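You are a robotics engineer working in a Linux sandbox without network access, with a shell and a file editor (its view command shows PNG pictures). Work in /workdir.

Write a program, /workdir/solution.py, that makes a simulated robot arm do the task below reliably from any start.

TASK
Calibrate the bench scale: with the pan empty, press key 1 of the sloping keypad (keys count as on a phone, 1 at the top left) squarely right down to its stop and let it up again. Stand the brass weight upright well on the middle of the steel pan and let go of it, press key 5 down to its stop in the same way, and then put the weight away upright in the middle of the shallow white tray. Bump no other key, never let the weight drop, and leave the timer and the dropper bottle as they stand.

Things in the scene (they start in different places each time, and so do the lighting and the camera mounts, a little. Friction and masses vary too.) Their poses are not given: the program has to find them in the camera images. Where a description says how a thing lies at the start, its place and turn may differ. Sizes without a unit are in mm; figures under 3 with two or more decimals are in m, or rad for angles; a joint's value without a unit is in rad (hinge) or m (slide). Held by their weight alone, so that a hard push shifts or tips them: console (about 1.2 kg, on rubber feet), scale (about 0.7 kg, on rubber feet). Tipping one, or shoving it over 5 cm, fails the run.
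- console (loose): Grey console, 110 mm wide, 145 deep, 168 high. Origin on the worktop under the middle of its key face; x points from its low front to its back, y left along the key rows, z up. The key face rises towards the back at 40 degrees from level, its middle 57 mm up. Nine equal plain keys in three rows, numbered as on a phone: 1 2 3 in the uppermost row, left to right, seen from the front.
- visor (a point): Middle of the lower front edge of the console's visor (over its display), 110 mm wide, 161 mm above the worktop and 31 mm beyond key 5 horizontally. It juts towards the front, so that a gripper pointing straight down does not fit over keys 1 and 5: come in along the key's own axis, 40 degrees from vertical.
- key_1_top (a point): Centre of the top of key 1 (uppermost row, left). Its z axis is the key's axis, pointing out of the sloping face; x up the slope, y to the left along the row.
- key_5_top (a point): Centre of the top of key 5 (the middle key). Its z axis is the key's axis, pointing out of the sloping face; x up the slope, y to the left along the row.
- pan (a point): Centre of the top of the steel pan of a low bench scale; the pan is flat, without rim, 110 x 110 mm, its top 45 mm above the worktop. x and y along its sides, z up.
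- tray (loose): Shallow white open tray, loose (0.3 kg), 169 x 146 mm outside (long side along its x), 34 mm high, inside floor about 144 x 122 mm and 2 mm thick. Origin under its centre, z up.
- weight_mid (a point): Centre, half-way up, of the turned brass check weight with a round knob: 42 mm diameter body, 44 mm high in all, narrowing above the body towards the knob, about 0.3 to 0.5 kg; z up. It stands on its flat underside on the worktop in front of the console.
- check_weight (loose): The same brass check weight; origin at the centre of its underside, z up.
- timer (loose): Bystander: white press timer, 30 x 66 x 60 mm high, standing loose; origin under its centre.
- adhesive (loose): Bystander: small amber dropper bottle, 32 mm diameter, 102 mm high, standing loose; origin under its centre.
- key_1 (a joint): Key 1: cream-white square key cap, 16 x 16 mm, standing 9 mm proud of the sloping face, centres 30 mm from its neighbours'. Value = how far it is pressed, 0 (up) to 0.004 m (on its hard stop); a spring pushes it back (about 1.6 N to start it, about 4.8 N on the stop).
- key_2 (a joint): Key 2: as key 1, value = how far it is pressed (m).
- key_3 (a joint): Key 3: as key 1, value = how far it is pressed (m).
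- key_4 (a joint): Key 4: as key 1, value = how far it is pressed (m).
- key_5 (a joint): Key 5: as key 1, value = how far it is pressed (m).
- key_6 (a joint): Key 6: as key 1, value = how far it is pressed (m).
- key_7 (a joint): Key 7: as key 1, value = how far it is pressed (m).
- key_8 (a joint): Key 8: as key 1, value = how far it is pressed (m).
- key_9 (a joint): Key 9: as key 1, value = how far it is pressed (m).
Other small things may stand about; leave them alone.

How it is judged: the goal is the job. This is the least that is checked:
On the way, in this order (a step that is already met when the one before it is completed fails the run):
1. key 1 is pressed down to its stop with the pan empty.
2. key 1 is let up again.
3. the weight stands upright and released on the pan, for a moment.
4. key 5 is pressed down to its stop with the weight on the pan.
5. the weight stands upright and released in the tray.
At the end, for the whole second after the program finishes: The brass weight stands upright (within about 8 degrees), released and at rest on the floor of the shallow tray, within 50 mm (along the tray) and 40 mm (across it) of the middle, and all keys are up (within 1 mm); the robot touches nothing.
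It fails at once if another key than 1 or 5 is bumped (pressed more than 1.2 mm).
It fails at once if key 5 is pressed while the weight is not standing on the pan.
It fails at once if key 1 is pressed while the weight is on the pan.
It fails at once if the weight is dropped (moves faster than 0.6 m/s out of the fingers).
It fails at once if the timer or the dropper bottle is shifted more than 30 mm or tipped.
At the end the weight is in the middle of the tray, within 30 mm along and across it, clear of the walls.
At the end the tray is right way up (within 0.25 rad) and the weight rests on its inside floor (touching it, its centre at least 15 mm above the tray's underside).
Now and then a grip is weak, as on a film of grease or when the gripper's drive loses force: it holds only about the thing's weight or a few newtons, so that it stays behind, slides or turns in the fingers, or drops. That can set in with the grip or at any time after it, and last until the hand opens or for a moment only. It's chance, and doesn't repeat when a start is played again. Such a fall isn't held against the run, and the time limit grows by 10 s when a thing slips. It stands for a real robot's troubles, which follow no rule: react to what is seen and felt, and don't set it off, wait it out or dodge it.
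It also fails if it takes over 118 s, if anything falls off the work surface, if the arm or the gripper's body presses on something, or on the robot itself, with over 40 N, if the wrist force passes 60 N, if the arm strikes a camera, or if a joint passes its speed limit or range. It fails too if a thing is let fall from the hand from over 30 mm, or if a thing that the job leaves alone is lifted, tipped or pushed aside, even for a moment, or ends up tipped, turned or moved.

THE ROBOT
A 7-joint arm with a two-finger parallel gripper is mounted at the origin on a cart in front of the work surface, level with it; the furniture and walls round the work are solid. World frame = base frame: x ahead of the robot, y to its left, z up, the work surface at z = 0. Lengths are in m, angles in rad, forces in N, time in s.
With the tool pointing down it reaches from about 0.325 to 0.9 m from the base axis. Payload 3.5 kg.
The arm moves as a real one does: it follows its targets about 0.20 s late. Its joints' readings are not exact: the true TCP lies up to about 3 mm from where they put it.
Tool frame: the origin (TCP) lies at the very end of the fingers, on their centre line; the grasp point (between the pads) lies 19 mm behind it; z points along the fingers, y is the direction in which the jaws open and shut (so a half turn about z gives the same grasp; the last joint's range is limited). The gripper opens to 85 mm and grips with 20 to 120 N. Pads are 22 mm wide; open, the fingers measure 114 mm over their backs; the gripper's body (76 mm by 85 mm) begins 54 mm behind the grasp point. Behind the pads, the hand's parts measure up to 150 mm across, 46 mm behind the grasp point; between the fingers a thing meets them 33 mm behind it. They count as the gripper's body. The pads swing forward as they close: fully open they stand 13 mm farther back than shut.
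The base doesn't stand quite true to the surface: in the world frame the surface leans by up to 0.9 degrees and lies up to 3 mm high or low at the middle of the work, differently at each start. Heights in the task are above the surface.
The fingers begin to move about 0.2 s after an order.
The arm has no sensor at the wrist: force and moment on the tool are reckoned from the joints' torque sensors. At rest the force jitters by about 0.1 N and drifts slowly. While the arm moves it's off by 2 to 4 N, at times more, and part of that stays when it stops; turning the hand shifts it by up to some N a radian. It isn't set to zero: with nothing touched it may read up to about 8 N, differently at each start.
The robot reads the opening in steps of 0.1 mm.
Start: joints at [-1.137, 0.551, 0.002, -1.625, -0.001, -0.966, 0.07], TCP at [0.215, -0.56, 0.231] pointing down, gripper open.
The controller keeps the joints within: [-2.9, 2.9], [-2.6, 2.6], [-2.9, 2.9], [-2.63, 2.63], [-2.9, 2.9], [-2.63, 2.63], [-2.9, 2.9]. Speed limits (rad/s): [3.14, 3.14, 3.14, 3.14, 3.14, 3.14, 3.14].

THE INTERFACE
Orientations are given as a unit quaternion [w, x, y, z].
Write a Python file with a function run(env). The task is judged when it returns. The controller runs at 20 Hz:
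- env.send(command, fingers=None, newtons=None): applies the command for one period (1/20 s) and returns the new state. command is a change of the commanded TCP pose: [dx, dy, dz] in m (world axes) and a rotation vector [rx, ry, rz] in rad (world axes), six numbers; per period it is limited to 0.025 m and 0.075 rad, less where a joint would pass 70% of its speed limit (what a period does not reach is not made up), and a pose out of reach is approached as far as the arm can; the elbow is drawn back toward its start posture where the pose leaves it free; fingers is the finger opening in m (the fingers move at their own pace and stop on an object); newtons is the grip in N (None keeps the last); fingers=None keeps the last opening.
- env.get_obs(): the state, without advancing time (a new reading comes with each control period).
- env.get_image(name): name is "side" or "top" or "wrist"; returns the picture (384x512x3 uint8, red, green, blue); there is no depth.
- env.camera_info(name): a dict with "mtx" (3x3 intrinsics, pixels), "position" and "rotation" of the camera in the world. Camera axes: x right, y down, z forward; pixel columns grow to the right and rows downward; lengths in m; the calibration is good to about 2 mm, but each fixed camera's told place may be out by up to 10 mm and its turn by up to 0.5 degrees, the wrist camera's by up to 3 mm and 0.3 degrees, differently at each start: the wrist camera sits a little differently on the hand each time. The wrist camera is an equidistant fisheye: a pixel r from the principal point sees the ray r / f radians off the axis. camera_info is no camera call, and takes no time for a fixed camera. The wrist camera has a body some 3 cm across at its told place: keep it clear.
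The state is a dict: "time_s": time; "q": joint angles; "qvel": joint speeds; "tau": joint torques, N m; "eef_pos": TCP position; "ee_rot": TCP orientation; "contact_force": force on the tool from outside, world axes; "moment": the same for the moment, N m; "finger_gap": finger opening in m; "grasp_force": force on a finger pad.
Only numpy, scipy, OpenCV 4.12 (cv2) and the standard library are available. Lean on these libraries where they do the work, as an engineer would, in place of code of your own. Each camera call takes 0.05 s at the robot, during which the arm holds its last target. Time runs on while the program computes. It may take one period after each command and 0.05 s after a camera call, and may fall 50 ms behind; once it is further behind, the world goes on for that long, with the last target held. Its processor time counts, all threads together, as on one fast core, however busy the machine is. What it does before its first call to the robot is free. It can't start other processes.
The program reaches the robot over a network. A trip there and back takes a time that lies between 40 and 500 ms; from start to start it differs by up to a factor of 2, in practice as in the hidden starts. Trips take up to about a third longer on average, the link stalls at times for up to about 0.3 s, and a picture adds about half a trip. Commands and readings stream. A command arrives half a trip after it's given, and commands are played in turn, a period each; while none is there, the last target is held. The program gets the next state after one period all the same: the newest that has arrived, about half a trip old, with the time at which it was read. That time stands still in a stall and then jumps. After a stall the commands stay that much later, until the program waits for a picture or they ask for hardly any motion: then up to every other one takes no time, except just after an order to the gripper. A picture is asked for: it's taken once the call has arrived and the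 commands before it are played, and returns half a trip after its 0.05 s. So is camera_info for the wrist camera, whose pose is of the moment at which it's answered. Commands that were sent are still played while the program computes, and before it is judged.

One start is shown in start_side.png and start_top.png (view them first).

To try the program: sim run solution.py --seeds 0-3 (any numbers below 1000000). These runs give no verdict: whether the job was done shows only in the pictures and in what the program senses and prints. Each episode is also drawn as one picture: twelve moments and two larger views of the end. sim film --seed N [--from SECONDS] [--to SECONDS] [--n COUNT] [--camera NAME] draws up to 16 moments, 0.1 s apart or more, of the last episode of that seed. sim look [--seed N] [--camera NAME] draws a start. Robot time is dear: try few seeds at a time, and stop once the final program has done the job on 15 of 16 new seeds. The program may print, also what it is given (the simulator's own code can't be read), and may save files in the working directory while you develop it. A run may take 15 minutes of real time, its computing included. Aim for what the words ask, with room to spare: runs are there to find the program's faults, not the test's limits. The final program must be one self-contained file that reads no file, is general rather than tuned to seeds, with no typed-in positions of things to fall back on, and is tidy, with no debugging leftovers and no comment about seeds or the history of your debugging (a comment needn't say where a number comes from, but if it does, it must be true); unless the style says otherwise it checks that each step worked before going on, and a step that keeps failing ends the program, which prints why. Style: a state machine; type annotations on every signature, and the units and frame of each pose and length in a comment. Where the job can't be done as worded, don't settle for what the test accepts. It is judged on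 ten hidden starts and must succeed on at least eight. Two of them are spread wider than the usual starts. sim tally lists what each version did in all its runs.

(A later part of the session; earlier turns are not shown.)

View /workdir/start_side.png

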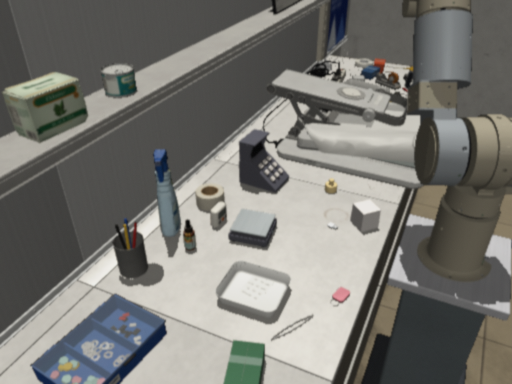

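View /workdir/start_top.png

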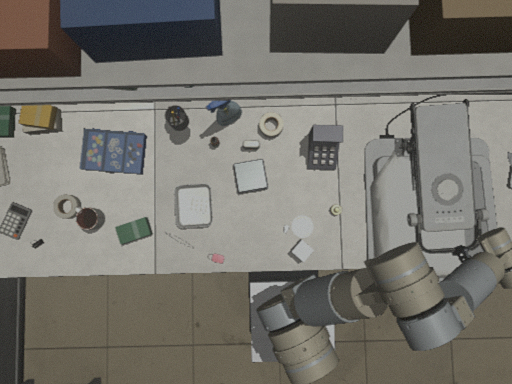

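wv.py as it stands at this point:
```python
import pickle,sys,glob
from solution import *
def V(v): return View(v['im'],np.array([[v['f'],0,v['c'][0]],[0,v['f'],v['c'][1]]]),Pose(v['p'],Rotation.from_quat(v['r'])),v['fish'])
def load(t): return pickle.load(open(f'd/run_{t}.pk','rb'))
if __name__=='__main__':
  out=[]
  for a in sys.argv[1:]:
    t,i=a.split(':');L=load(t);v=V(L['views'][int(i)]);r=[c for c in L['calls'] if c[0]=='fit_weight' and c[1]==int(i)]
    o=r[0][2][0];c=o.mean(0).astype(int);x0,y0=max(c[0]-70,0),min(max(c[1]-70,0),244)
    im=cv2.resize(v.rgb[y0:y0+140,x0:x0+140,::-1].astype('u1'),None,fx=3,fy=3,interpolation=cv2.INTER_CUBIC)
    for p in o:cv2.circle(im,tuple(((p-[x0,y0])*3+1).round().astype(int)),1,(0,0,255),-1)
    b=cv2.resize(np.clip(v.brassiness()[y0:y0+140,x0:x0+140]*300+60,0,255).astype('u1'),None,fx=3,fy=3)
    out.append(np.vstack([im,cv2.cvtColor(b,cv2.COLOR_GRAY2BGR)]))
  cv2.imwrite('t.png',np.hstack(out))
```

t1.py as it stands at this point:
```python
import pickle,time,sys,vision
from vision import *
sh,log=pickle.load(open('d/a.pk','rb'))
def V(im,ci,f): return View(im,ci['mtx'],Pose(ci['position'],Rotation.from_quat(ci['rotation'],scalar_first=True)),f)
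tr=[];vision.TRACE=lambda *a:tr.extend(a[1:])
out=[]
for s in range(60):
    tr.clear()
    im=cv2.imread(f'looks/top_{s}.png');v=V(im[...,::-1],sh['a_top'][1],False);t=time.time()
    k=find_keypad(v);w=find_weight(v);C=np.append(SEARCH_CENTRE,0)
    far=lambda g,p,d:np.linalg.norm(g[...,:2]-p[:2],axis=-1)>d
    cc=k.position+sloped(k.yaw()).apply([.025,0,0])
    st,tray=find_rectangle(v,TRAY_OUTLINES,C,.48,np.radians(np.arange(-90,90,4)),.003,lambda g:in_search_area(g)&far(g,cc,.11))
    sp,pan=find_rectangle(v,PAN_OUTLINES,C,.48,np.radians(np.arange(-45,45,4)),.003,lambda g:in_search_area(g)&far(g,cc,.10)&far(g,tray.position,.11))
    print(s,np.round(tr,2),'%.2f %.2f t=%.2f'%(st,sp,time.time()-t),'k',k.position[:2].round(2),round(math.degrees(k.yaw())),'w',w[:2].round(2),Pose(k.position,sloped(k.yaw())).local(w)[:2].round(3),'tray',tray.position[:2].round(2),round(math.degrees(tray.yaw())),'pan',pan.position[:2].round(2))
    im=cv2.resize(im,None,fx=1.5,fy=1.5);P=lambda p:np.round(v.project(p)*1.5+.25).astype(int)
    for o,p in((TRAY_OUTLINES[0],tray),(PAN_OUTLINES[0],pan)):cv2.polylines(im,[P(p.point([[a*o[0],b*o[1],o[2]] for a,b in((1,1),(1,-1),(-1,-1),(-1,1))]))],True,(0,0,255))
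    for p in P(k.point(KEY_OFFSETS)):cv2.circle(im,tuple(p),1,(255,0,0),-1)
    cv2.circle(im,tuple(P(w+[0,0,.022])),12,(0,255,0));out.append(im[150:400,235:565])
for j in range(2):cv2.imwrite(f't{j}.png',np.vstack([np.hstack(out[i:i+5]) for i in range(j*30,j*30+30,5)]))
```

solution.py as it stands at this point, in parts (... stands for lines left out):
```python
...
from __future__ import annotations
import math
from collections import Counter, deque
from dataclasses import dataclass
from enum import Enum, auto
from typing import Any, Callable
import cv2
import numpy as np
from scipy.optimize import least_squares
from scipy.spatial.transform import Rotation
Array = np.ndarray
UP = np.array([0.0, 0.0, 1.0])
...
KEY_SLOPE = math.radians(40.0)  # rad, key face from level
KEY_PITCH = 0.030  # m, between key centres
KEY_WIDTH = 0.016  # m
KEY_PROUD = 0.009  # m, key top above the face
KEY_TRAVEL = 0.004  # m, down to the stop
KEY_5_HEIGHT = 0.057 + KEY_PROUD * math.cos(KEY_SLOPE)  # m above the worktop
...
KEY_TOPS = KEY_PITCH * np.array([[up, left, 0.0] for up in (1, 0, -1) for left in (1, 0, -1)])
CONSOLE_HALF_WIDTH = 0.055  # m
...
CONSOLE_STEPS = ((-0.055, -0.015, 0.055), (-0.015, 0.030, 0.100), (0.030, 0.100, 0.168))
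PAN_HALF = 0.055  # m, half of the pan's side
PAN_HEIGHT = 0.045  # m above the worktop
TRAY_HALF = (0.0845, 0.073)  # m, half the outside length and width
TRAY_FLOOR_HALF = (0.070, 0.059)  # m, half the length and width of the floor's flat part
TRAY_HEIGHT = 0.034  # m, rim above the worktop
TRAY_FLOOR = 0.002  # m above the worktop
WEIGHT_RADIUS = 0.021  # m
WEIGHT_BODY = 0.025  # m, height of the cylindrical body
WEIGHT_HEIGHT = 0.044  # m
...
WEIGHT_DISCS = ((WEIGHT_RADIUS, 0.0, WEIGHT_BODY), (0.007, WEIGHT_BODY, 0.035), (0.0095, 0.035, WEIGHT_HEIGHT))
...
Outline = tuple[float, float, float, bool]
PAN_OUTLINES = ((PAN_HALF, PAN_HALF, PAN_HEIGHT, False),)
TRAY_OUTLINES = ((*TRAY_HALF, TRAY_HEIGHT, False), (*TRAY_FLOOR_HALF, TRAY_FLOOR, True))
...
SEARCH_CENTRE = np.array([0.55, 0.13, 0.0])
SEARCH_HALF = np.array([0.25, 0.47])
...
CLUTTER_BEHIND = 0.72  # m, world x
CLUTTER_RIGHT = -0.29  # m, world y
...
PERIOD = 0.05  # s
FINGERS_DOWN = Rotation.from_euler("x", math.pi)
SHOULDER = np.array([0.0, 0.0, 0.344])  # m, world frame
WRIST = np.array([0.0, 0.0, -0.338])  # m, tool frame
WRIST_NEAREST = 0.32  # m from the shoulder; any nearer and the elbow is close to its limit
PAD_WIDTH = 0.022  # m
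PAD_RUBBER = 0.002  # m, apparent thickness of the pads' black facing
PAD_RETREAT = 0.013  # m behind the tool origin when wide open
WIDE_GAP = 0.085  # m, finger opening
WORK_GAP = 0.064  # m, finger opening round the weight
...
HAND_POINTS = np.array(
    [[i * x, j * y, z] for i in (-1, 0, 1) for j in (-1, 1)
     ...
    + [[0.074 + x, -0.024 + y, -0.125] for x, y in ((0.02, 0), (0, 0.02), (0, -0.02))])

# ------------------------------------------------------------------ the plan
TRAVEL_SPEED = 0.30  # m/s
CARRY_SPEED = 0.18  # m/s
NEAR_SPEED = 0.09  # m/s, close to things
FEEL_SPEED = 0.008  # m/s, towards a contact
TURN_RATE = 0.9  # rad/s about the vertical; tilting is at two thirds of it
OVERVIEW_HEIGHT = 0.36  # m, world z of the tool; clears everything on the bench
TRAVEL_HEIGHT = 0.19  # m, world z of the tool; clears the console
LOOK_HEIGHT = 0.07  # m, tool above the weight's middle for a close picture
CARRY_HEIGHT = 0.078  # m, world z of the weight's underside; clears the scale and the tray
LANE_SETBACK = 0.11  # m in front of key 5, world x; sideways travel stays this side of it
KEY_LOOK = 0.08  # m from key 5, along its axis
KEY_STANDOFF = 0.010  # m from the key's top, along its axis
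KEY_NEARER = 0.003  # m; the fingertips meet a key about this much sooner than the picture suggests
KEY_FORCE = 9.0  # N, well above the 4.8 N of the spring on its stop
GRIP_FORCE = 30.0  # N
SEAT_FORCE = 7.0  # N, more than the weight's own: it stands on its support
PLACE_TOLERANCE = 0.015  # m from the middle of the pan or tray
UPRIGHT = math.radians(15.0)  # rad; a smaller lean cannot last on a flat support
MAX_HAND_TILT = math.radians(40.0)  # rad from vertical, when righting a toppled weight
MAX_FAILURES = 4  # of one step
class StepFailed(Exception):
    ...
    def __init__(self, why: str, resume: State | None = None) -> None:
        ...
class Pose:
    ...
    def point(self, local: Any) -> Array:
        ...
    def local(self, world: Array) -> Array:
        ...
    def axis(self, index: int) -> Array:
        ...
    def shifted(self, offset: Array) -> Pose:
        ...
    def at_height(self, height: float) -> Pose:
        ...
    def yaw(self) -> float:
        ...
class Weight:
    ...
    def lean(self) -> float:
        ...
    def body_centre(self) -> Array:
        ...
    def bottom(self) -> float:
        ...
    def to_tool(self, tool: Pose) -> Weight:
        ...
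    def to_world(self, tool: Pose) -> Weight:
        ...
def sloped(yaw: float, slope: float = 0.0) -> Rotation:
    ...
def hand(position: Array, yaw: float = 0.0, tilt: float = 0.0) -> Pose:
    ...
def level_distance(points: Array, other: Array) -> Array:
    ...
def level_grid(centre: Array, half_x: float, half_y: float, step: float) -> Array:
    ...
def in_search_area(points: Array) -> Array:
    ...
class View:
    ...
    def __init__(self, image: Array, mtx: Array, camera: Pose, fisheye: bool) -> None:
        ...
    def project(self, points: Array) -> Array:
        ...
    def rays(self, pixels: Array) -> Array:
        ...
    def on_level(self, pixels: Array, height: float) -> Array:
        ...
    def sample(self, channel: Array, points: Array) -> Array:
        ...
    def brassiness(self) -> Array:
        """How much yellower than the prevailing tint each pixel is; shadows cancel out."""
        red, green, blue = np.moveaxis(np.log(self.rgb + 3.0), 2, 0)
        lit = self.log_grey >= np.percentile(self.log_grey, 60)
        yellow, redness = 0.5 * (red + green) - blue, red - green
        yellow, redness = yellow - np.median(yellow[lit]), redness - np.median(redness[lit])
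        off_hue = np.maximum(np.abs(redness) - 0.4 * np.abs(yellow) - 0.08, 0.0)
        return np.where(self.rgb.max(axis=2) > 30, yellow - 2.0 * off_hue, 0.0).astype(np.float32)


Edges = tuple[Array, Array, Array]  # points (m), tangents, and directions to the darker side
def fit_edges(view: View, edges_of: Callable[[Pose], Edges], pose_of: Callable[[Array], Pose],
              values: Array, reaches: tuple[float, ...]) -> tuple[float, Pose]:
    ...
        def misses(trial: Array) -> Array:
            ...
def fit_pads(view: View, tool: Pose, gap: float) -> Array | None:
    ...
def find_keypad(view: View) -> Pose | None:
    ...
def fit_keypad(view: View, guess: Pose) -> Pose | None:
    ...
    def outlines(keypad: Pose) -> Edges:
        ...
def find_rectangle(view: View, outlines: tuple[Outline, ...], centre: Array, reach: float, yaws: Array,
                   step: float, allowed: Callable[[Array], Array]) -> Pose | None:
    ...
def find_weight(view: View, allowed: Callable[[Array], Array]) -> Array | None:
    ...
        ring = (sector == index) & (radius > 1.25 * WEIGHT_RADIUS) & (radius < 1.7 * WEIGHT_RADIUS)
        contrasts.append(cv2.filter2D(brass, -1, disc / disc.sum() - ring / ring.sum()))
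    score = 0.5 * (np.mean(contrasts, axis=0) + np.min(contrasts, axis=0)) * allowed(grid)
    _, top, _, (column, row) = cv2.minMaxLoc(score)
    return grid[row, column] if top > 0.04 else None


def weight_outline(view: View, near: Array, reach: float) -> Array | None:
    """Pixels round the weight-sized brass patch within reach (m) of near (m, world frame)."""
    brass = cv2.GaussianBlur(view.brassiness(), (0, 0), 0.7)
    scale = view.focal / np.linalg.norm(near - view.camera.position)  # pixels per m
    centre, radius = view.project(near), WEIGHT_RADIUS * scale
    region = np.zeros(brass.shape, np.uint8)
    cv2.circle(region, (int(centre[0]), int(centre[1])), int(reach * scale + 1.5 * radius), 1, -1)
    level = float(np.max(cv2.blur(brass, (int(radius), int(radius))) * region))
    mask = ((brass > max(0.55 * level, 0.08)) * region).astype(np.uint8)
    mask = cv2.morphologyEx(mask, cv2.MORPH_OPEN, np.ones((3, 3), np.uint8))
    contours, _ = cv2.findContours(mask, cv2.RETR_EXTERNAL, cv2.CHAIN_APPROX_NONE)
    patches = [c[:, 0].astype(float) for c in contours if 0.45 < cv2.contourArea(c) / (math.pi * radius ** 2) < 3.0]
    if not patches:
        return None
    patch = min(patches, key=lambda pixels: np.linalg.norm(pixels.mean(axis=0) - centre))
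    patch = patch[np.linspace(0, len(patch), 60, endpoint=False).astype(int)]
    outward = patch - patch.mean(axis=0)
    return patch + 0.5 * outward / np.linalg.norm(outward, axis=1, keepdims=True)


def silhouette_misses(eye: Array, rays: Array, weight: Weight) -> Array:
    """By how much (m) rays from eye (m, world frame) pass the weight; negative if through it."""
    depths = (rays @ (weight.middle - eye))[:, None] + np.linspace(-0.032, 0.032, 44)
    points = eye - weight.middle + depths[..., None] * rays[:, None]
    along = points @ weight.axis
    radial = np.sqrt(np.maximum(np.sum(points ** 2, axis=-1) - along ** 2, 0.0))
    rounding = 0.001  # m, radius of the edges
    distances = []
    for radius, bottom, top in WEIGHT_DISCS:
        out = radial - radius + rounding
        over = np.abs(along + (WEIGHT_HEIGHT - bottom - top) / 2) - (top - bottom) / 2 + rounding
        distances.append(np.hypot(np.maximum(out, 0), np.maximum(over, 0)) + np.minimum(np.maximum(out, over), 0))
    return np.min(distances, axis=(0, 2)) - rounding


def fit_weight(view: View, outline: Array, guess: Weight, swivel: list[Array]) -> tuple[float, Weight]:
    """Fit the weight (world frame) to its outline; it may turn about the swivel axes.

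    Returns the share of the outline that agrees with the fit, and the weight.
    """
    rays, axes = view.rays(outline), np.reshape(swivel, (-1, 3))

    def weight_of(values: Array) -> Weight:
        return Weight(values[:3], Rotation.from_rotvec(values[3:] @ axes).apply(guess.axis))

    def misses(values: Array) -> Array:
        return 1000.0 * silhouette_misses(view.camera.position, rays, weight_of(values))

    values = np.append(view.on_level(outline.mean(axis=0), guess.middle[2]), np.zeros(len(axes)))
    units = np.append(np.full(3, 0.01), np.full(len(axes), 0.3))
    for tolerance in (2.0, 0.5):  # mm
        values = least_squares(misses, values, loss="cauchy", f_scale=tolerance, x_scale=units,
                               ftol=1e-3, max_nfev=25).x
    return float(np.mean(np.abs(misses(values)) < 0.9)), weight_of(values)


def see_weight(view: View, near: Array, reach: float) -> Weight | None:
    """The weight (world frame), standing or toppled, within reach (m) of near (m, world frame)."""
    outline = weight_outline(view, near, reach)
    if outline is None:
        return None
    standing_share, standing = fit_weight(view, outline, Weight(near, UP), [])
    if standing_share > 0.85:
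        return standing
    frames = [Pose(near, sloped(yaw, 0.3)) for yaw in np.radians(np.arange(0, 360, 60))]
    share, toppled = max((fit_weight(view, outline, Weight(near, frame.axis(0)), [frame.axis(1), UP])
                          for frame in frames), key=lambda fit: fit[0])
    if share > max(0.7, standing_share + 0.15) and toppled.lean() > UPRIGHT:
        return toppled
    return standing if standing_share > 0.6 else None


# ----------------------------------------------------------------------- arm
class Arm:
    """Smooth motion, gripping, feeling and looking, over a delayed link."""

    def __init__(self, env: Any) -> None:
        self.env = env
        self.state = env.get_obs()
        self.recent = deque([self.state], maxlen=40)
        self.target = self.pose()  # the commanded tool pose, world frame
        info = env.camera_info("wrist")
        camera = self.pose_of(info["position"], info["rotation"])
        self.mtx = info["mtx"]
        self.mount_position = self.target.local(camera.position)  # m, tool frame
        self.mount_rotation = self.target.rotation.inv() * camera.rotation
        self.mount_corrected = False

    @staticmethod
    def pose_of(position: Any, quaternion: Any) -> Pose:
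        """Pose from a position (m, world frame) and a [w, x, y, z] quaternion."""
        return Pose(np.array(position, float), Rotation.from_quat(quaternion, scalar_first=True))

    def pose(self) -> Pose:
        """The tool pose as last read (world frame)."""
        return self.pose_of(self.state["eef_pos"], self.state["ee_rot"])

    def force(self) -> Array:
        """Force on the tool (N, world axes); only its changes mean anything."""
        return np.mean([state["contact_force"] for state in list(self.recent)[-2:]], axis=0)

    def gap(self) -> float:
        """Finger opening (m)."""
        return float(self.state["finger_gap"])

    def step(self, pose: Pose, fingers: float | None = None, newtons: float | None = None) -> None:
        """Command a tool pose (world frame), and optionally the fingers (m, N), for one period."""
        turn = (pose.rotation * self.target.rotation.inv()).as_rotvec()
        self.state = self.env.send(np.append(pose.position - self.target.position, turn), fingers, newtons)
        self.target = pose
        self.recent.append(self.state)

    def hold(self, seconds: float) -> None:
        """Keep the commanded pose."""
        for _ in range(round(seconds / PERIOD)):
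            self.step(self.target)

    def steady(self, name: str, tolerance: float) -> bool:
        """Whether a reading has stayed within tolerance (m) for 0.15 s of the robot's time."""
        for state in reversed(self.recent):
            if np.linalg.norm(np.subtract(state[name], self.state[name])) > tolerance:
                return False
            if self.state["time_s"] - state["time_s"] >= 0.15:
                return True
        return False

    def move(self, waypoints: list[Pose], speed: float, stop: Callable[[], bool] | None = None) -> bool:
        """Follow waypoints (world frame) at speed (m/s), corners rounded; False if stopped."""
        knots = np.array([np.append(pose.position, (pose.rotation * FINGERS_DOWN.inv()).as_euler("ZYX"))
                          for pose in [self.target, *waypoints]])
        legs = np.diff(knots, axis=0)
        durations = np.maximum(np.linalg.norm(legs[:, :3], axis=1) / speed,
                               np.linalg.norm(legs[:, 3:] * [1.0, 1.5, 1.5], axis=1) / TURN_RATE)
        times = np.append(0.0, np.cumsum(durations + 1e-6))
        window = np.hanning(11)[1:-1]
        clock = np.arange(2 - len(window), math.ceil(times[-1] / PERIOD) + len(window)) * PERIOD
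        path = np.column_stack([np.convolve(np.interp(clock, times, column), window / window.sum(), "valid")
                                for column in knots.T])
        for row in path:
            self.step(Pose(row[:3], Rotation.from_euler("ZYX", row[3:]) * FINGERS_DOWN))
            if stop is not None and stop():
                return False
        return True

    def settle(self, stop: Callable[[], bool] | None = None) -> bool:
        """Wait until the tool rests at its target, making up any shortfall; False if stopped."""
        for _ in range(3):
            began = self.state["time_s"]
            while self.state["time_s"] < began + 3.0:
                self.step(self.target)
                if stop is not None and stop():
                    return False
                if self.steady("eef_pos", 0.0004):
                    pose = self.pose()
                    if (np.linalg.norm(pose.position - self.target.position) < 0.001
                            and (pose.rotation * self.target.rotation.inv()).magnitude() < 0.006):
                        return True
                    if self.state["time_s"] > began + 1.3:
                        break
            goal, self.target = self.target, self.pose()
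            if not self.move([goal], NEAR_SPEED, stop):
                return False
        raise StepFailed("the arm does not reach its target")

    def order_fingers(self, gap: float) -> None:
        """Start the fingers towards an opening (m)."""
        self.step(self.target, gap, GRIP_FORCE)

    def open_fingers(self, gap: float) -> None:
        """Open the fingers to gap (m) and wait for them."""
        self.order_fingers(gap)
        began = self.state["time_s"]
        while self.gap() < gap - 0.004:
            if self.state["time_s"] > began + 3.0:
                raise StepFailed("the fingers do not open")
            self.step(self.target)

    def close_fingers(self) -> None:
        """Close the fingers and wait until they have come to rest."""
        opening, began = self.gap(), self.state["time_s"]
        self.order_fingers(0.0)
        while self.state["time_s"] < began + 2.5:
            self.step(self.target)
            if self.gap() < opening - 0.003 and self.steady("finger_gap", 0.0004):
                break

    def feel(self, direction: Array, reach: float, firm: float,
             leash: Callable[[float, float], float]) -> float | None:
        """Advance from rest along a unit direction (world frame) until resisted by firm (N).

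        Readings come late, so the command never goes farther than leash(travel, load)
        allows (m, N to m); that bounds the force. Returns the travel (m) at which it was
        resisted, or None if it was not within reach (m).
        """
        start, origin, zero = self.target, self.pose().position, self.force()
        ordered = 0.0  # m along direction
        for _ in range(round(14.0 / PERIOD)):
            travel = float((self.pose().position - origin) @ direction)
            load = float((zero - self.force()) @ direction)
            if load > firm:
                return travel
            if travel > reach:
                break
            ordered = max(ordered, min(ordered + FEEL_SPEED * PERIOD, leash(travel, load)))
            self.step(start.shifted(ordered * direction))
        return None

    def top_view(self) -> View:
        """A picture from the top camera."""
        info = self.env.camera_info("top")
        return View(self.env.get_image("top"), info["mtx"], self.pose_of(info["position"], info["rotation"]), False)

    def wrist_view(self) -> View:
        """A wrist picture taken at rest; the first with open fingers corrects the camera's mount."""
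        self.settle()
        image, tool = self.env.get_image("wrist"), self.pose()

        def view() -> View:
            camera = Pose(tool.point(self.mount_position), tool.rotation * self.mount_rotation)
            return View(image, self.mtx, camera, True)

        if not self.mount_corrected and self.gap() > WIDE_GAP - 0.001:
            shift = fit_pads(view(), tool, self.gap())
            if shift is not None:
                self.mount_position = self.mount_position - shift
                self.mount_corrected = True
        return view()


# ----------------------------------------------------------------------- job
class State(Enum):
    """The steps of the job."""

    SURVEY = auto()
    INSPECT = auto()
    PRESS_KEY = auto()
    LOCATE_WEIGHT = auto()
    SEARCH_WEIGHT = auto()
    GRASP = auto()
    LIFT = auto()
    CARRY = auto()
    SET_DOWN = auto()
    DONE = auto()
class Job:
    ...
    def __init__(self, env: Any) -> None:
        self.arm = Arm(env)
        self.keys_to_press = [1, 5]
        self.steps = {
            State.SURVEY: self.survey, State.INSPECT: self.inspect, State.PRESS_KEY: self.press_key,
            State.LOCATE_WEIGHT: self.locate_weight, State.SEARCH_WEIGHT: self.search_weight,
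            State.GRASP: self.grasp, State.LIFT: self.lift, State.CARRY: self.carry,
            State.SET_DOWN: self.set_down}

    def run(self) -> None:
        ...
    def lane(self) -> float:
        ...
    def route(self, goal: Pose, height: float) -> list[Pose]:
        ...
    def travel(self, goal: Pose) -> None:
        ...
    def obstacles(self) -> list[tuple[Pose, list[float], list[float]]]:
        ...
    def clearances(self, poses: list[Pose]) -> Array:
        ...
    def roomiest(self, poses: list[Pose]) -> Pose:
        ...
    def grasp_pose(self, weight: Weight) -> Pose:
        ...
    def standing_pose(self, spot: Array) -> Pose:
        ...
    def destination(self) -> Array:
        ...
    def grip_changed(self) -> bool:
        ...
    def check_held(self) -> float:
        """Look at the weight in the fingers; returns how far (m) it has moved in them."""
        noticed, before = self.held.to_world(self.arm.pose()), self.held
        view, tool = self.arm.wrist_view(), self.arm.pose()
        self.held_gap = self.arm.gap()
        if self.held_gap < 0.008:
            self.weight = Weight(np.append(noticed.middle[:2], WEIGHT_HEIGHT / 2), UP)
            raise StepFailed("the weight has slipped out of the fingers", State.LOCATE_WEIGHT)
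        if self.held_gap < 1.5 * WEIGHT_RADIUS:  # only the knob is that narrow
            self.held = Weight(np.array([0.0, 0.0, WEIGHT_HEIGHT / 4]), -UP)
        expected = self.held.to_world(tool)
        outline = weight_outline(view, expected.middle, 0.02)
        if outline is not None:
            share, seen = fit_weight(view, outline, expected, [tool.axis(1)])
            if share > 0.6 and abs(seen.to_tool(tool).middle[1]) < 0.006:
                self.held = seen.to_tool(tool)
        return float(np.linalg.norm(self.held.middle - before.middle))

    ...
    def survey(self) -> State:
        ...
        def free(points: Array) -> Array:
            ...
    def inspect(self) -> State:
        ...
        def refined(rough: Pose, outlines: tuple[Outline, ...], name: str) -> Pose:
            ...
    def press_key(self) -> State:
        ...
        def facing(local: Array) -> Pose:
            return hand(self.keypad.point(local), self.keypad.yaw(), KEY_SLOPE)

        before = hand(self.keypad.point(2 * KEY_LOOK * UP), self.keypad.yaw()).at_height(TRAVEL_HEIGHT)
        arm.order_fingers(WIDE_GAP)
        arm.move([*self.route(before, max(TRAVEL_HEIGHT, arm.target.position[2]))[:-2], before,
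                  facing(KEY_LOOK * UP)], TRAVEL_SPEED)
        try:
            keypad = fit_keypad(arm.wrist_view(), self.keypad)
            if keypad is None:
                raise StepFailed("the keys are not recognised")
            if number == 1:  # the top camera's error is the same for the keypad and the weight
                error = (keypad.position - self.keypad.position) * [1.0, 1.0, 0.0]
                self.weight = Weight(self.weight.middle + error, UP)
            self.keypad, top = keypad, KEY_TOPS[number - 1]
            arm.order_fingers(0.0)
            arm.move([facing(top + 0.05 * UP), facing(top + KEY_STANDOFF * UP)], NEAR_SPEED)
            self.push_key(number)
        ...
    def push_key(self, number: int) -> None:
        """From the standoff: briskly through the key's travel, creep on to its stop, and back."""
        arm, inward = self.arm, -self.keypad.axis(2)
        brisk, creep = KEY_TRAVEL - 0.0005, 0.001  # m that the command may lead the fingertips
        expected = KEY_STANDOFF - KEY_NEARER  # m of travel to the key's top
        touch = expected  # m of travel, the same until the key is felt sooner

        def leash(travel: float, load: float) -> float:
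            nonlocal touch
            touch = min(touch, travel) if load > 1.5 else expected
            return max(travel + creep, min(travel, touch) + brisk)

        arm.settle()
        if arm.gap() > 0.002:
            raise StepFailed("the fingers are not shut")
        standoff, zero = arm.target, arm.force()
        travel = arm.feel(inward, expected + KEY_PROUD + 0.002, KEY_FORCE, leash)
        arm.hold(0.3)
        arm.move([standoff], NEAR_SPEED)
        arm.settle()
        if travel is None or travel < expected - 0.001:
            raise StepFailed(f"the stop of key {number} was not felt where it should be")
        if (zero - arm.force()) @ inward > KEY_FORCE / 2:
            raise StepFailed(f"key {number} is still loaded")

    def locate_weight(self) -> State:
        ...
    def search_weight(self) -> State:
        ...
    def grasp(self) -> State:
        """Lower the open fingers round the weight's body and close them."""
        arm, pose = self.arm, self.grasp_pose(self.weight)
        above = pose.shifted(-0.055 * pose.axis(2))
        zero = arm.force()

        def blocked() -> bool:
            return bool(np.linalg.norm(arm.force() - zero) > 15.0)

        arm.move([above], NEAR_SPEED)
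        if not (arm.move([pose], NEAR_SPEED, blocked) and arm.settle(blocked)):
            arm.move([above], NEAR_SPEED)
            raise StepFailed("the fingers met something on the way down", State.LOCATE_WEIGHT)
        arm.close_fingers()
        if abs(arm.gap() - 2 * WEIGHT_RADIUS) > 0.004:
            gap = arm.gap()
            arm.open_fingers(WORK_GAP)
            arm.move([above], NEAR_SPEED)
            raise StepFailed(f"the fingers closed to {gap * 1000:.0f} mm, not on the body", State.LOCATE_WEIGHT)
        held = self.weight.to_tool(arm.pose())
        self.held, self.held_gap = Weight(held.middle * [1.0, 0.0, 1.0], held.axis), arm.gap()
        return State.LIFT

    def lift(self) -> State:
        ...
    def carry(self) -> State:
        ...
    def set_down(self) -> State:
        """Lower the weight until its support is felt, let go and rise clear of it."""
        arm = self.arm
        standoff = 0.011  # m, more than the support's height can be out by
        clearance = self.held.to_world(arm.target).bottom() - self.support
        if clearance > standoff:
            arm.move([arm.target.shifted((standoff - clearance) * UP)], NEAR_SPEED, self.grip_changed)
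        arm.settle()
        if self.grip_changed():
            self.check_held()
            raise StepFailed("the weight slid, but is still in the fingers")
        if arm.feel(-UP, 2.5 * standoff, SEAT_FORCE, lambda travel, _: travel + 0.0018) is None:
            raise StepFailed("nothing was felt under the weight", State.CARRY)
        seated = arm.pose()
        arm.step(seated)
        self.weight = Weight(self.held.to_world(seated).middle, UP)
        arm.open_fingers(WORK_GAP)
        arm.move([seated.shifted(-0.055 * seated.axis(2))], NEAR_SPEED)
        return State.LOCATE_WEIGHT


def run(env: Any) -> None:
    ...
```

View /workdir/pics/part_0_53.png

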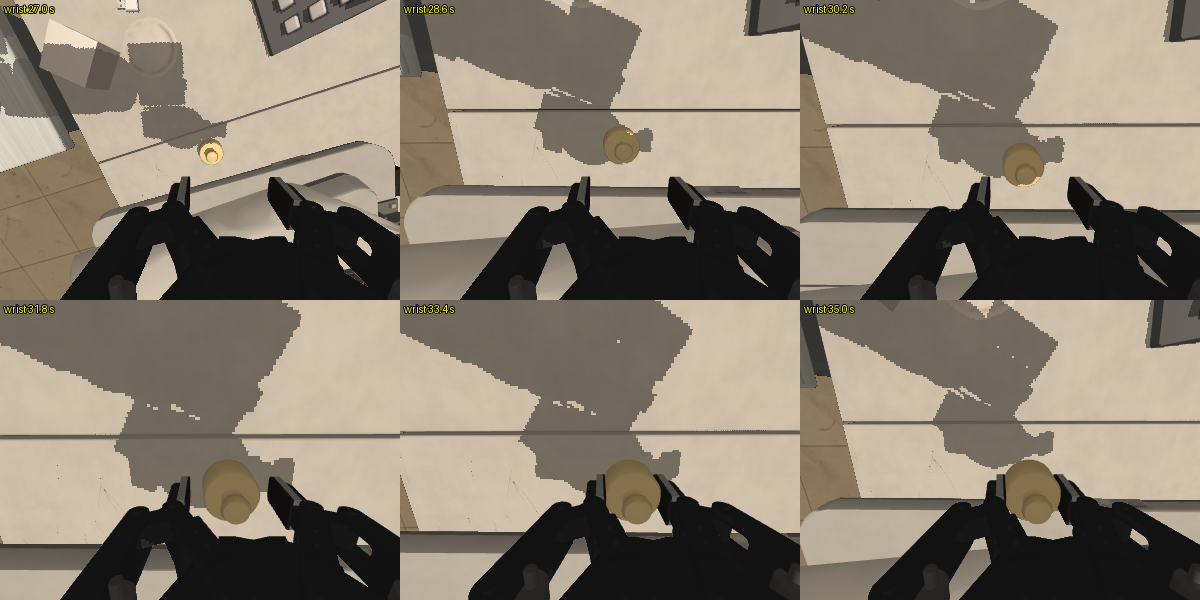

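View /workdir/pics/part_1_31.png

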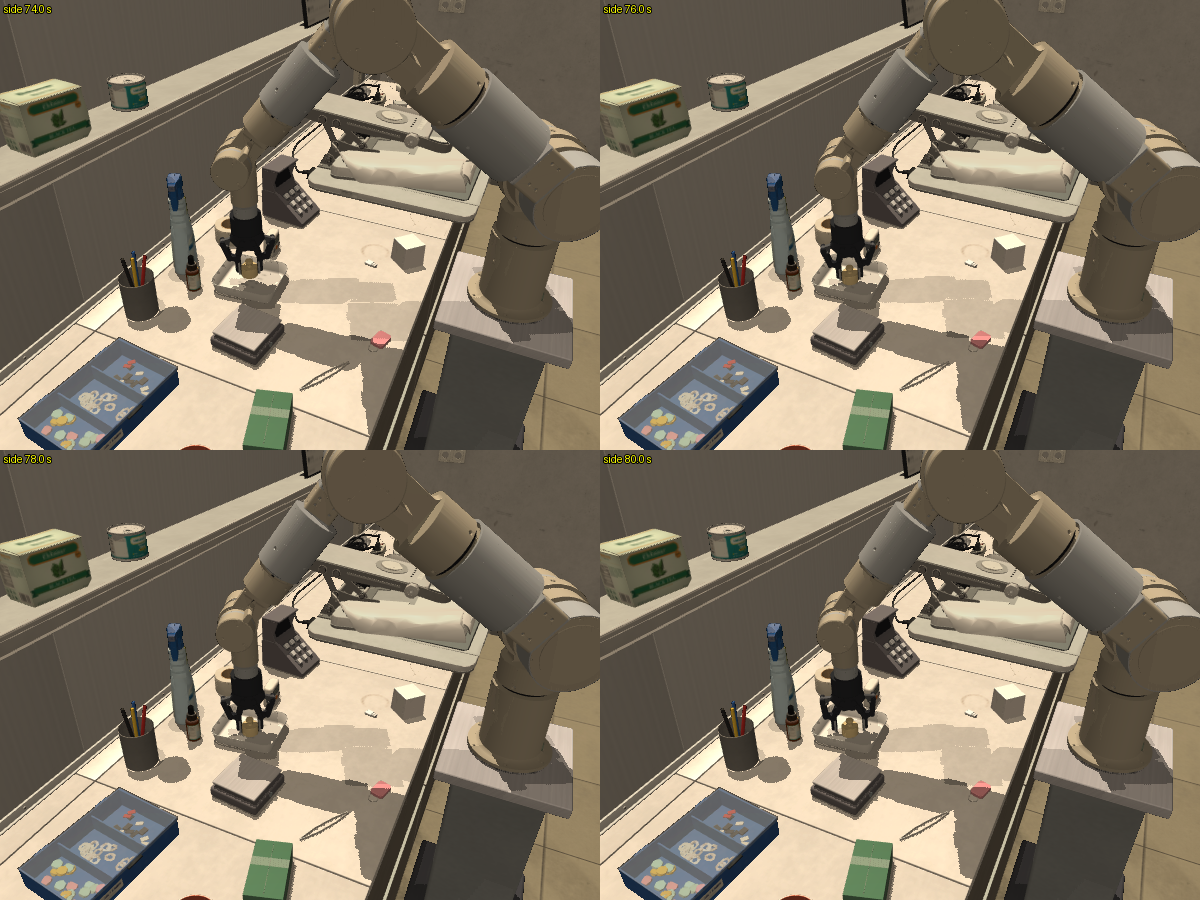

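```bash
cd /workdir; python3 - <<'E'
s=open('solution.py').read()
def rep(a,b):
    global s
    assert s.count(a)==1,a
    s=s.replace(a,b)
a=s.index('def weight_outline');b=s.index('def silhouette_misses')
s=s[:a]+'''def weight_outlines(view: View, near: Array, reach: float) -> list[Array]:
    """Pixels round the weight-sized brass patch within reach (m) of near (m, world frame).

    Highlights wash the colour out, so a generous outline follows the strict one.
    """
    brass = cv2.GaussianBlur(view.brassiness(), (0, 0), 0.7)
    scale = view.focal / np.linalg.norm(near - view.camera.position)  # pixels per m
    centre, radius = view.project(near), WEIGHT_RADIUS * scale
    region = np.zeros(brass.shape, np.uint8)
    cv2.circle(region, (int(centre[0]), int(centre[1])), int(reach * scale + 1.5 * radius), 1, -1)
    level = float(np.max(cv2.blur(brass, (int(radius), int(radius))) * region))
    bridge = cv2.getStructuringElement(cv2.MORPH_ELLIPSE, (2 * int(radius / 5) + 1,) * 2)
    outlines = []
    for fraction in (0.55, 0.3):
        mask = ((brass > max(fraction * level, 0.05)) * region).astype(np.uint8)
        mask = cv2.morphologyEx(cv2.morphologyEx(mask, cv2.MORPH_OPEN, np.ones((3, 3), np.uint8)),
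                                cv2.MORPH_CLOSE, bridge)
        contours, _ = cv2.findContours(mask, cv2.RETR_EXTERNAL, cv2.CHAIN_APPROX_NONE)
        patches = [contour[:, 0].astype(float) for contour in contours
                   if 0.45 < cv2.contourArea(contour) / (math.pi * radius ** 2) < 3.0]
        if patches:
            patch = min(patches, key=lambda pixels: np.linalg.norm(pixels.mean(axis=0) - centre))
            patch = patch[np.linspace(0, len(patch), 60, endpoint=False).astype(int)]
            outward = patch - patch.mean(axis=0)
            outlines.append(patch + 0.5 * outward / np.linalg.norm(outward, axis=1, keepdims=True))
    return outlines


'''+s[b:]
a=s.index('def see_weight');b=s.index('# ----------------------------------------------------------------------- arm')
s=s[:a]+'''def see_weight(view: View, near: Array, reach: float) -> Weight | None:
    """The weight (world frame), standing or toppled, within reach (m) of near (m, world frame)."""
    outlines = weight_outlines(view, near, reach)
    standing_share, standing = 0.0, None
    for outline in outlines:
        share, weight = fit_weight(view, outline, Weight(near, UP), [])
        if share > 0.85:
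            return weight
        if share > standing_share:
            standing_share, standing = share, weight
    frames = [Pose(near, sloped(yaw, 0.3)) for yaw in np.radians(np.arange(0, 360, 60))]
    for outline in outlines:
        share, weight = max((fit_weight(view, outline, Weight(near, frame.axis(0)), [frame.axis(1), UP])
                             for frame in frames), key=lambda fit: fit[0])
        if share > max(0.7, standing_share + 0.15) and weight.lean() > UPRIGHT:
            return weight
    return standing if standing_share > 0.6 else None


'''+s[b:]
rep('''        outline = weight_outline(view, expected.middle, 0.02)
        if outline is not None:
''','''        for outline in weight_outlines(view, expected.middle, 0.02):
''')
rep('''                self.held = seen.to_tool(tool)
''','''                self.held = seen.to_tool(tool)
                break
''')
rep("off_hue = np.maximum(np.abs(redness) - 0.4 * np.abs(yellow) - 0.08, 0.0)","off_hue = np.maximum(np.abs(redness + 0.04) - 0.4 * np.abs(yellow) - 0.12, 0.0)")
rep("KEY_STANDOFF = 0.010 ","KEY_STANDOFF = 0.008 ")
rep("KEY_NEARER = 0.003  # m; the fingertips meet a key about this much sooner than the picture suggests\n","")
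rep("KEY_FORCE = 9.0","KEY_FORCE = 8.5")
rep("KEY_TRAVEL - 0.0005, 0.001 ","KEY_TRAVEL - 0.0007, 0.0006 ")
rep('''        expected = KEY_STANDOFF - KEY_NEARER  # m of travel to the key's top
        touch = expected  # m of travel, the same until the key is felt sooner
''','''        touch = KEY_STANDOFF  # m of travel to the key's top: as seen, unless it is felt sooner
''')
rep("if load > 1.5 else expected","if load > 1.5 else KEY_STANDOFF")
rep("arm.feel(inward, expected + KEY_PROUD + 0.002,","arm.feel(inward, KEY_STANDOFF + KEY_PROUD + 0.001,")
rep("travel < expected - 0.001","travel < KEY_STANDOFF - 0.003")
rep("ordered = max(ordered, min(ordered + FEEL_SPEED * PERIOD, leash(travel, load)))","ordered += float(np.clip(leash(travel, load) - ordered, CRAWL_SPEED * PERIOD, FEEL_SPEED * PERIOD))")
rep("""so the command never goes farther than leash(travel, load)
        allows (m, N to m); that bounds the force.""","""so beyond leash(travel, load) (m, N to m) the command only
        crawls; that bounds the force.""")
rep("TURN_RATE = ","CRAWL_SPEED = 0.0003  # m/s, into a contact\nTURN_RATE = ")
rep("travel + 0.0018","travel + 0.0017")
rep("standoff = 0.011  # m, more than the support's height can be out by","standoff = 0.011  # m, for the worktop's lean and the errors in height")
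rep("""            arm.move([facing(top + 0.05 * UP), facing(top + KEY_STANDOFF * UP)], NEAR_SPEED)
""","""            arm.move([facing(top + 0.04 * UP), facing(top + KEY_STANDOFF * UP)], NEAR_SPEED)
""")
rep("""        zero = arm.force()

        def blocked""","""        if self.clearances([pose])[0, :-2].min() < -0.006:
            raise StepFailed("there is no room for the fingers round the weight", State.LOCATE_WEIGHT)
        zero = arm.force()

        def blocked""")
open('solution.py','w').write(s)
E
cat > t3.py <<'E'
from wv import *
import solution,time
for f in glob.glob('d/run_*.pk'):
    L=pickle.load(open(f,'rb'));r=[]
    for i,v in enumerate(L['views']):
        c=[c for c in L['calls'] if c[0]=='fit_weight' and c[1]==i]
        if v['st']=='LOCATE_WEIGHT' and c:
            vw=V(v);z=float(c[0][3].split('[')[1].split(']')[0].split()[2])/1e3;near=vw.on_level(c[0][2][0].mean(0),z)
            r.append(' '.join('%.2f/%.0f'%(a,b.middle[2]*1e3) for a,b in[fit_weight(vw,o,Weight(near,UP),[]) for o in weight_outlines(vw,near,.06)]))
    print(f,' | '.join(r))
sh,_=pickle.load(open('d/a.pk','rb'));ci=sh['a_top'][1]
for s in range(60):
    v=View(cv2.imread(f'looks/top_{s}.png')[...,::-1],ci['mtx'],Arm.pose_of(ci['position'],ci['rotation']),False)
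    k=find_keypad(v);b=k.position*[1,1,0]+[-.14,0,.022]
    print(s,find_weight(v,lambda p:(p[...,0]<k.position[0])&(level_distance(p,b)<.24)&(p[...,1]>CLUTTER_RIGHT))[:2].round(2),end=' ')
E
python3 t3.py
cat > fA.py <<'E'
_f=dict(n=0,t=None)
def FAULT(e,f,n):
    job=e.job;p=job.arm.target.position
    trig=False
    if _f['t'] is None:
        if _f['n']==0 and e.state=='LIFT' and e.n['LIFT']==2: trig=True
        if _f['n']==1 and e.state=='CARRY' and e.n['CARRY']==16 and job.keys_to_press: trig=True
        if _f['n']==2 and e.state=='CARRY' and not job.keys_to_press and e.n['CARRY']==26: trig=True
        if trig: _f['t']=0;print('    INJECT',p);return .046,n
    else:
        _f['t']+=1
        if _f['t']==(6 if _f['n']==0 else 4): _f['t']=None;_f['n']+=1;return 0.0,n
    return f,n
E
cat solution.py wrap.py fA.py > dev.py; sim run dev.py --seeds 4
```

```text
d/run_308620.pk 0.67/20 1.00/25 | 1.00/68 1.00/71 | 1.00/68 1.00/72 | 1.00/23 1.00/27
d/run_328190.pk 1.00/18 1.00/23 | 1.00/61 1.00/65 | 1.00/61 1.00/65 | 1.00/16 1.00/20
d/run_380849.pk 1.00/22 1.00/28 | 1.00/64 1.00/68 | 1.00/65 1.00/70 | 1.00/22 1.00/27
d/run_360857.pk 1.00/23 1.00/27 | 1.00/66 1.00/69 | 1.00/66 1.00/69 | 1.00/20 1.00/25
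d/run_336661.pk 1.00/28 1.00/32 | 1.00/64 1.00/70 | 1.00/61 1.00/70 | 1.00/26 1.00/31
0 [ 0.4  -0.16] 1 [ 0.52 -0.18] 2 [ 0.51 -0.02] 3 [ 0.51 -0.09] 4 [0.54 0.01] 5 [ 0.46 -0.04] 6 [ 0.45 -0.01] 7 [ 0.47 -0.06] 8 [ 0.53 -0.14] 9 [0.45 0.04] 10 [0.55 0.  ] 11 [ 0.51 -0.21] 12 [ 0.5  -0.16] 13 [ 0.48 -0.  ] 14 [ 0.52 -0.05] 15 [ 0.4  -0.19] 16 [0.44 0.08] 17 [ 0.47 -0.01] 18 [ 0.47 -0.06] 19 [ 0.49 -0.04] 20 [ 0.54 -0.16] 21 [ 0.48 -0.02] 22 [ 0.44 -0.1 ] 23 [ 0.38 -0.17] 24 [ 0.48 -0.1 ] 25 [ 0.5  -0.05] 26 [ 0.47 -0.13] 27 [ 0.49 -0.06] 28 [0.54 0.11] 29 [ 0.45 -0.07] 30 [ 0.41 -0.17] 31 [ 0.5  -0.06] 32 [ 0.42 -0.12] 33 [ 0.42 -0.12] 34 [ 0.48 -0.04] 35 [ 0.52 -0.16] 36 [ 0.43 -0.09] 37 [0.5  0.03] 38 [ 0.45 -0.01] 39 [ 0.52 -0.2 ] 40 [ 0.4  -0.16] 41 [0.5  0.04] 42 [ 0.47 -0.03] 43 [ 0.42 -0.15] 44 [ 0.47 -0.16] 45 [0.49 0.03] 46 [ 0.51 -0.04] 47 [ 0.51 -0.07] 48 [ 0.54 -0.23] 49 [0.48 0.07] 50 [ 0.5  -0.23] 51 [ 0.46 -0.2 ] 52 [ 0.47 -0.07] 53 [ 0.41 -0.24] 54 [ 0.47 -0.12] 55 [ 0.48 -0.18] 56 [0.51 0.06] 57 [ 0.48 -0.07] 58 [ 0.45 -0.06] 59 [ 0.47 -0.05] seed 4: stopped at 54.23 s: the force at the wrist passed 60 N (54.23 s, 0.38 s of it while the program computed)
  peaks (forces smoothed over 0.04 s; joint_speed as a share of its limit): {'wrist_N': 62.18, 'joint_speed': 0.36}
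  printed:
    tag 380849
    0.0 SURVEY gap 85.4 gf 0.0 yaw -69 
           find_keypad P[625.9 -78.1  63.9] yaw -18.0
           find_rectangle P[444.1 106.7   0. ] yaw -2.0
           find_rectangle P[502.3 307.8   0. ] yaw -4.0
           find_weight [ 0.538 -0.014  0.022]
    3.5 INSPECT gap 85.4 gf 0.0 yaw 0 
           fit_edges 0.9792 P[452.1 286.7 219. ] yaw -0.0
           fit_pads [0.0005 0.0006 0.    ]
           find_rectangle P[514.4 308.1   0. ] yaw -5.5
           find_rectangle P[459.  104.3   0. ] yaw -3.5
    10.2 PRESS_KEY gap 85.4 gf 0.0 yaw 0 
           fit_edges 0.9167 P[640.7 -80.7  65.2] yaw -17.2
           fit_keypad P[640.7 -80.7  65.2] yaw -17.2
           feel travel 0.0096 in 1.9s at [ 0.6722 -0.0593  0.0834] q [ 0.26  0.85 -0.24 -2.02  0.32  0.37  0.13]
    21.2 LOCATE_WEIGHT gap 0.0 gf 0.0 yaw -18 
           room [23 29 36 25 99 99 25 99 74 99] yaw -30 tilt 0
           fit_weight 1.0000 W[548.2 -16.9  21.6] ax[0. 0. 1.]
    23.2 GRASP gap 64.0 gf 0.0 yaw -30 
           room [19 28 41 27 99 99 27 99 84 99] yaw -40 tilt -0
    27.1 LIFT gap 40.8 gf 32.1 yaw -40 W[ -0.2  -0.  -16.8] ax[-0.  0. -1.]
        INJECT [ 0.5482 -0.0169  0.0047]
           fit_weight 0.9000 W[548.3 -17.5  82.4] ax[ 0.02 -0.02  1.  ]
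    29.3 s, LIFT: the weight slid 18 mm; putting it back.
    29.3 SET_DOWN gap 39.2 gf 30.7 yaw -40 W[0.3 0.3 0.9] ax[ 0.03  0.   -1.  ]
           feel travel 0.0109 in 2.8s at [ 0.5482 -0.0172  0.0235] q [ 0.08  0.81 -0.05 -1.87  0.08 -0.47  0.67]
    35.9 LOCATE_WEIGHT gap 64.0 gf 0.0 yaw -40 
           room [20 29 41 27 99 99 27 99 84 99] yaw -40 tilt -0
           fit_weight 1.0000 W[548.5 -17.5  21.3] ax[0. 0. 1.]
    37.1 GRASP gap 64.0 gf 0.0 yaw -40 
           room [18 28 41 28 99 99 28 99 84 99] yaw -40 tilt -0
    41.1 LIFT gap 40.8 gf 31.8 yaw -40 W[ -0.   -0.  -16.9] ax[-0.  0. -1.]
           fit_weight 1.0000 W[548.4 -18.5 101.6] ax[ 0.02 -0.02  1.  ]
    43.1 CARRY gap 40.8 gf 31.2 yaw -40 W[  0.6   0.4 -18.6] ax[ 0.03  0.   -1.  ]
           room [99 99 99 95 93 99 99  9 99 99] yaw 0 tilt 0
        INJECT [0.51   0.0419 0.082 ]
    45.8 s, CARRY: the weight has slipped out of the fingers.
    45.8 LOCATE_WEIGHT gap 0.0 gf 0.0 yaw -17 
           room [90 99 99  7 47 56 40 99 99 99] yaw -90 tilt 0
           fit_weight 0.6500 W[508.9  75.5  22.4] ax[0. 0. 1.]
           fit_weight 1.0000 W[509.7  74.4  28.7] ax[0. 0. 1.]
    49.0 GRASP gap 64.0 gf 0.0 yaw -90 
           room [61 91 99  6 64 59 18 99 99 99] yaw 80 tilt 0
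       peak 14.0   peak 17.4
seed 4 drawn, picture: /workdir/pics/film_9_4.png
1 run
```

```bash
cd /workdir; sim film --seed 4 --from 44 --to 54.3 --n 12 --camera wrist;  sim film --seed 4 --from 52.5 --to 54.3 --n 4 --camera side; python3 wv.py 380849:9; python3 - <<'E'
from wv import *
L=load('380849')
for s in L['states'][-70::3]:print(s[0],round(s[1]['time_s'],2),s[1]['eef_pos'].round(4),s[2].round(4),s[1]['contact_force'].round(1),s[1]['finger_gap'],s[1]['q'].round(2))
E
```

View /workdir/pics/part_2_4.png

View /workdir/t.png

```text
picture: /workdir/pics/part_2_4.png
picture: /workdir/pics/part_3_4.png
GRASP 50.67 [0.5107 0.1041 0.0867] [0.5106 0.1004 0.0835] [-3.1 -0.5 -2.2] 0.06403199999999999 [ 0.3   0.66 -0.02 -1.94  0.03 -0.54  1.18]
GRASP 50.82 [0.5107 0.1023 0.0856] [0.5106 0.0986 0.0824] [-2.5 -1.1 -2.2] 0.06403199999999999 [ 0.27  0.65  0.01 -1.96 -0.01 -0.53  1.07]
GRASP 50.96 [0.5107 0.1006 0.0846] [0.5105 0.0969 0.0812] [-2.1 -0.8 -2.5] 0.06403199999999999 [ 0.25  0.65  0.04 -1.97 -0.05 -0.52  0.98]
GRASP 51.11 [0.5106 0.0987 0.0835] [0.5104 0.0951 0.0801] [-1.2 -0.6 -1.7] 0.06403199999999999 [ 0.22  0.64  0.06 -1.99 -0.08 -0.52  0.87]
GRASP 51.25 [0.5106 0.097  0.0824] [0.5104 0.0933 0.0789] [-0.8 -0.4 -2. ] 0.06403199999999999 [ 0.2   0.64  0.09 -2.   -0.11 -0.51  0.77]
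GRASP 51.42 [0.5106 0.095  0.0812] [0.5103 0.0915 0.0778] [-1.6 -0.5 -1.2] 0.06403199999999999 [ 0.18  0.63  0.12 -2.01 -0.15 -0.51  0.65]
GRASP 51.57 [0.5106 0.0932 0.08  ] [0.5103 0.0898 0.0766] [-1.7 -1.7 -1.6] 0.06403199999999999 [ 0.16  0.63  0.14 -2.02 -0.18 -0.5   0.54]
GRASP 51.71 [0.5105 0.0915 0.079 ] [0.5102 0.088  0.0755] [-1.5 -1.5 -1.6] 0.06403199999999999 [ 0.14  0.63  0.16 -2.03 -0.2  -0.5   0.43]
GRASP 51.86 [0.5105 0.0897 0.0778] [0.5101 0.0862 0.0743] [-0.8 -1.  -0.6] 0.06403199999999999 [ 0.12  0.62  0.18 -2.04 -0.23 -0.49  0.32]
GRASP 52.01 [0.5105 0.0879 0.0767] [0.5101 0.0845 0.0732] [-0.3 -0.4 -1.4] 0.06403199999999999 [ 0.1   0.62  0.2  -2.06 -0.26 -0.49  0.21]
GRASP 52.17 [0.5104 0.086  0.0755] [0.51   0.0827 0.072 ] [ 0.1  0.2 -1.1] 0.06403199999999999 [ 0.09  0.62  0.22 -2.07 -0.28 -0.48  0.09]
GRASP 52.32 [0.5104 0.0842 0.0744] [0.5099 0.0809 0.0709] [-0.  -0.8 -1.1] 0.06403199999999999 [ 0.07  0.62  0.24 -2.07 -0.31 -0.48 -0.03]
GRASP 52.46 [0.5103 0.0825 0.0733] [0.5099 0.0791 0.0697] [ 0.6 -0.  -1.5] 0.06403199999999999 [ 0.05  0.62  0.25 -2.08 -0.33 -0.48 -0.13]
GRASP 52.61 [0.5103 0.0807 0.0721] [0.5098 0.0774 0.0686] [ 0.7  0.1 -0.7] 0.06403199999999999 [ 0.04  0.62  0.27 -2.09 -0.35 -0.47 -0.25]
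GRASP 52.77 [0.5103 0.0788 0.0709] [0.5097 0.0757 0.0675] [ 0.5  0.3 -0.2] 0.06403199999999999 [ 0.02  0.62  0.29 -2.1  -0.37 -0.47 -0.38]
GRASP 52.91 [0.5102 0.0771 0.0698] [0.5097 0.0746 0.0668] [ 0.8  1.3 -1.5] 0.06403199999999999 [ 0.01  0.62  0.3  -2.11 -0.39 -0.47 -0.49]
GRASP 53.04 [0.5102 0.0755 0.0689] [0.5097 0.0744 0.0667] [-0.   0.7 -1.1] 0.06403199999999999 [-0.    0.62  0.31 -2.11 -0.41 -0.47 -0.59]
GRASP 53.22 [0.5103 0.0738 0.0683] [0.5097 0.0744 0.0652] [ 0.5  1.5 -1.3] 0.06403199999999999 [-0.01  0.62  0.31 -2.12 -0.42 -0.46 -0.7 ]
GRASP 53.37 [0.5098 0.0733 0.0679] [0.5097 0.0744 0.0572] [ 1.   1.2 -0.2] 0.06403199999999999 [-0.01  0.62  0.31 -2.12 -0.41 -0.46 -0.76]
GRASP 53.48 [0.5101 0.0734 0.0672] [0.5097 0.0744 0.0442] [1.8 1.3 0.3] 0.06403199999999999 [ 0.    0.62  0.29 -2.11 -0.39 -0.46 -0.79]
GRASP 53.67 [0.51   0.0742 0.0609] [0.5097 0.0744 0.0307] [ 0.8  1.4 -0.1] 0.06403199999999999 [ 0.03  0.64  0.26 -2.1  -0.37 -0.44 -0.81]
GRASP 53.82 [0.5095 0.0745 0.0497] [0.5097 0.0744 0.0184] [ 0.7  2.2 -1.4] 0.06403199999999999 [ 0.05  0.66  0.23 -2.09 -0.36 -0.42 -0.83]
GRASP 53.96 [0.5092 0.0746 0.0373] [0.5097 0.0744 0.0124] [ 1.   1.4 -1. ] 0.06403199999999999 [ 0.07  0.69  0.21 -2.09 -0.35 -0.39 -0.84]
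GRASP 54.12 [0.5159 0.0746 0.0278] [0.5097 0.0744 0.0118] [ 1.8 -0.2 51.6] 0.06403199999999999 [ 0.09  0.72  0.18 -2.08 -0.34 -0.36 -0.86]
```

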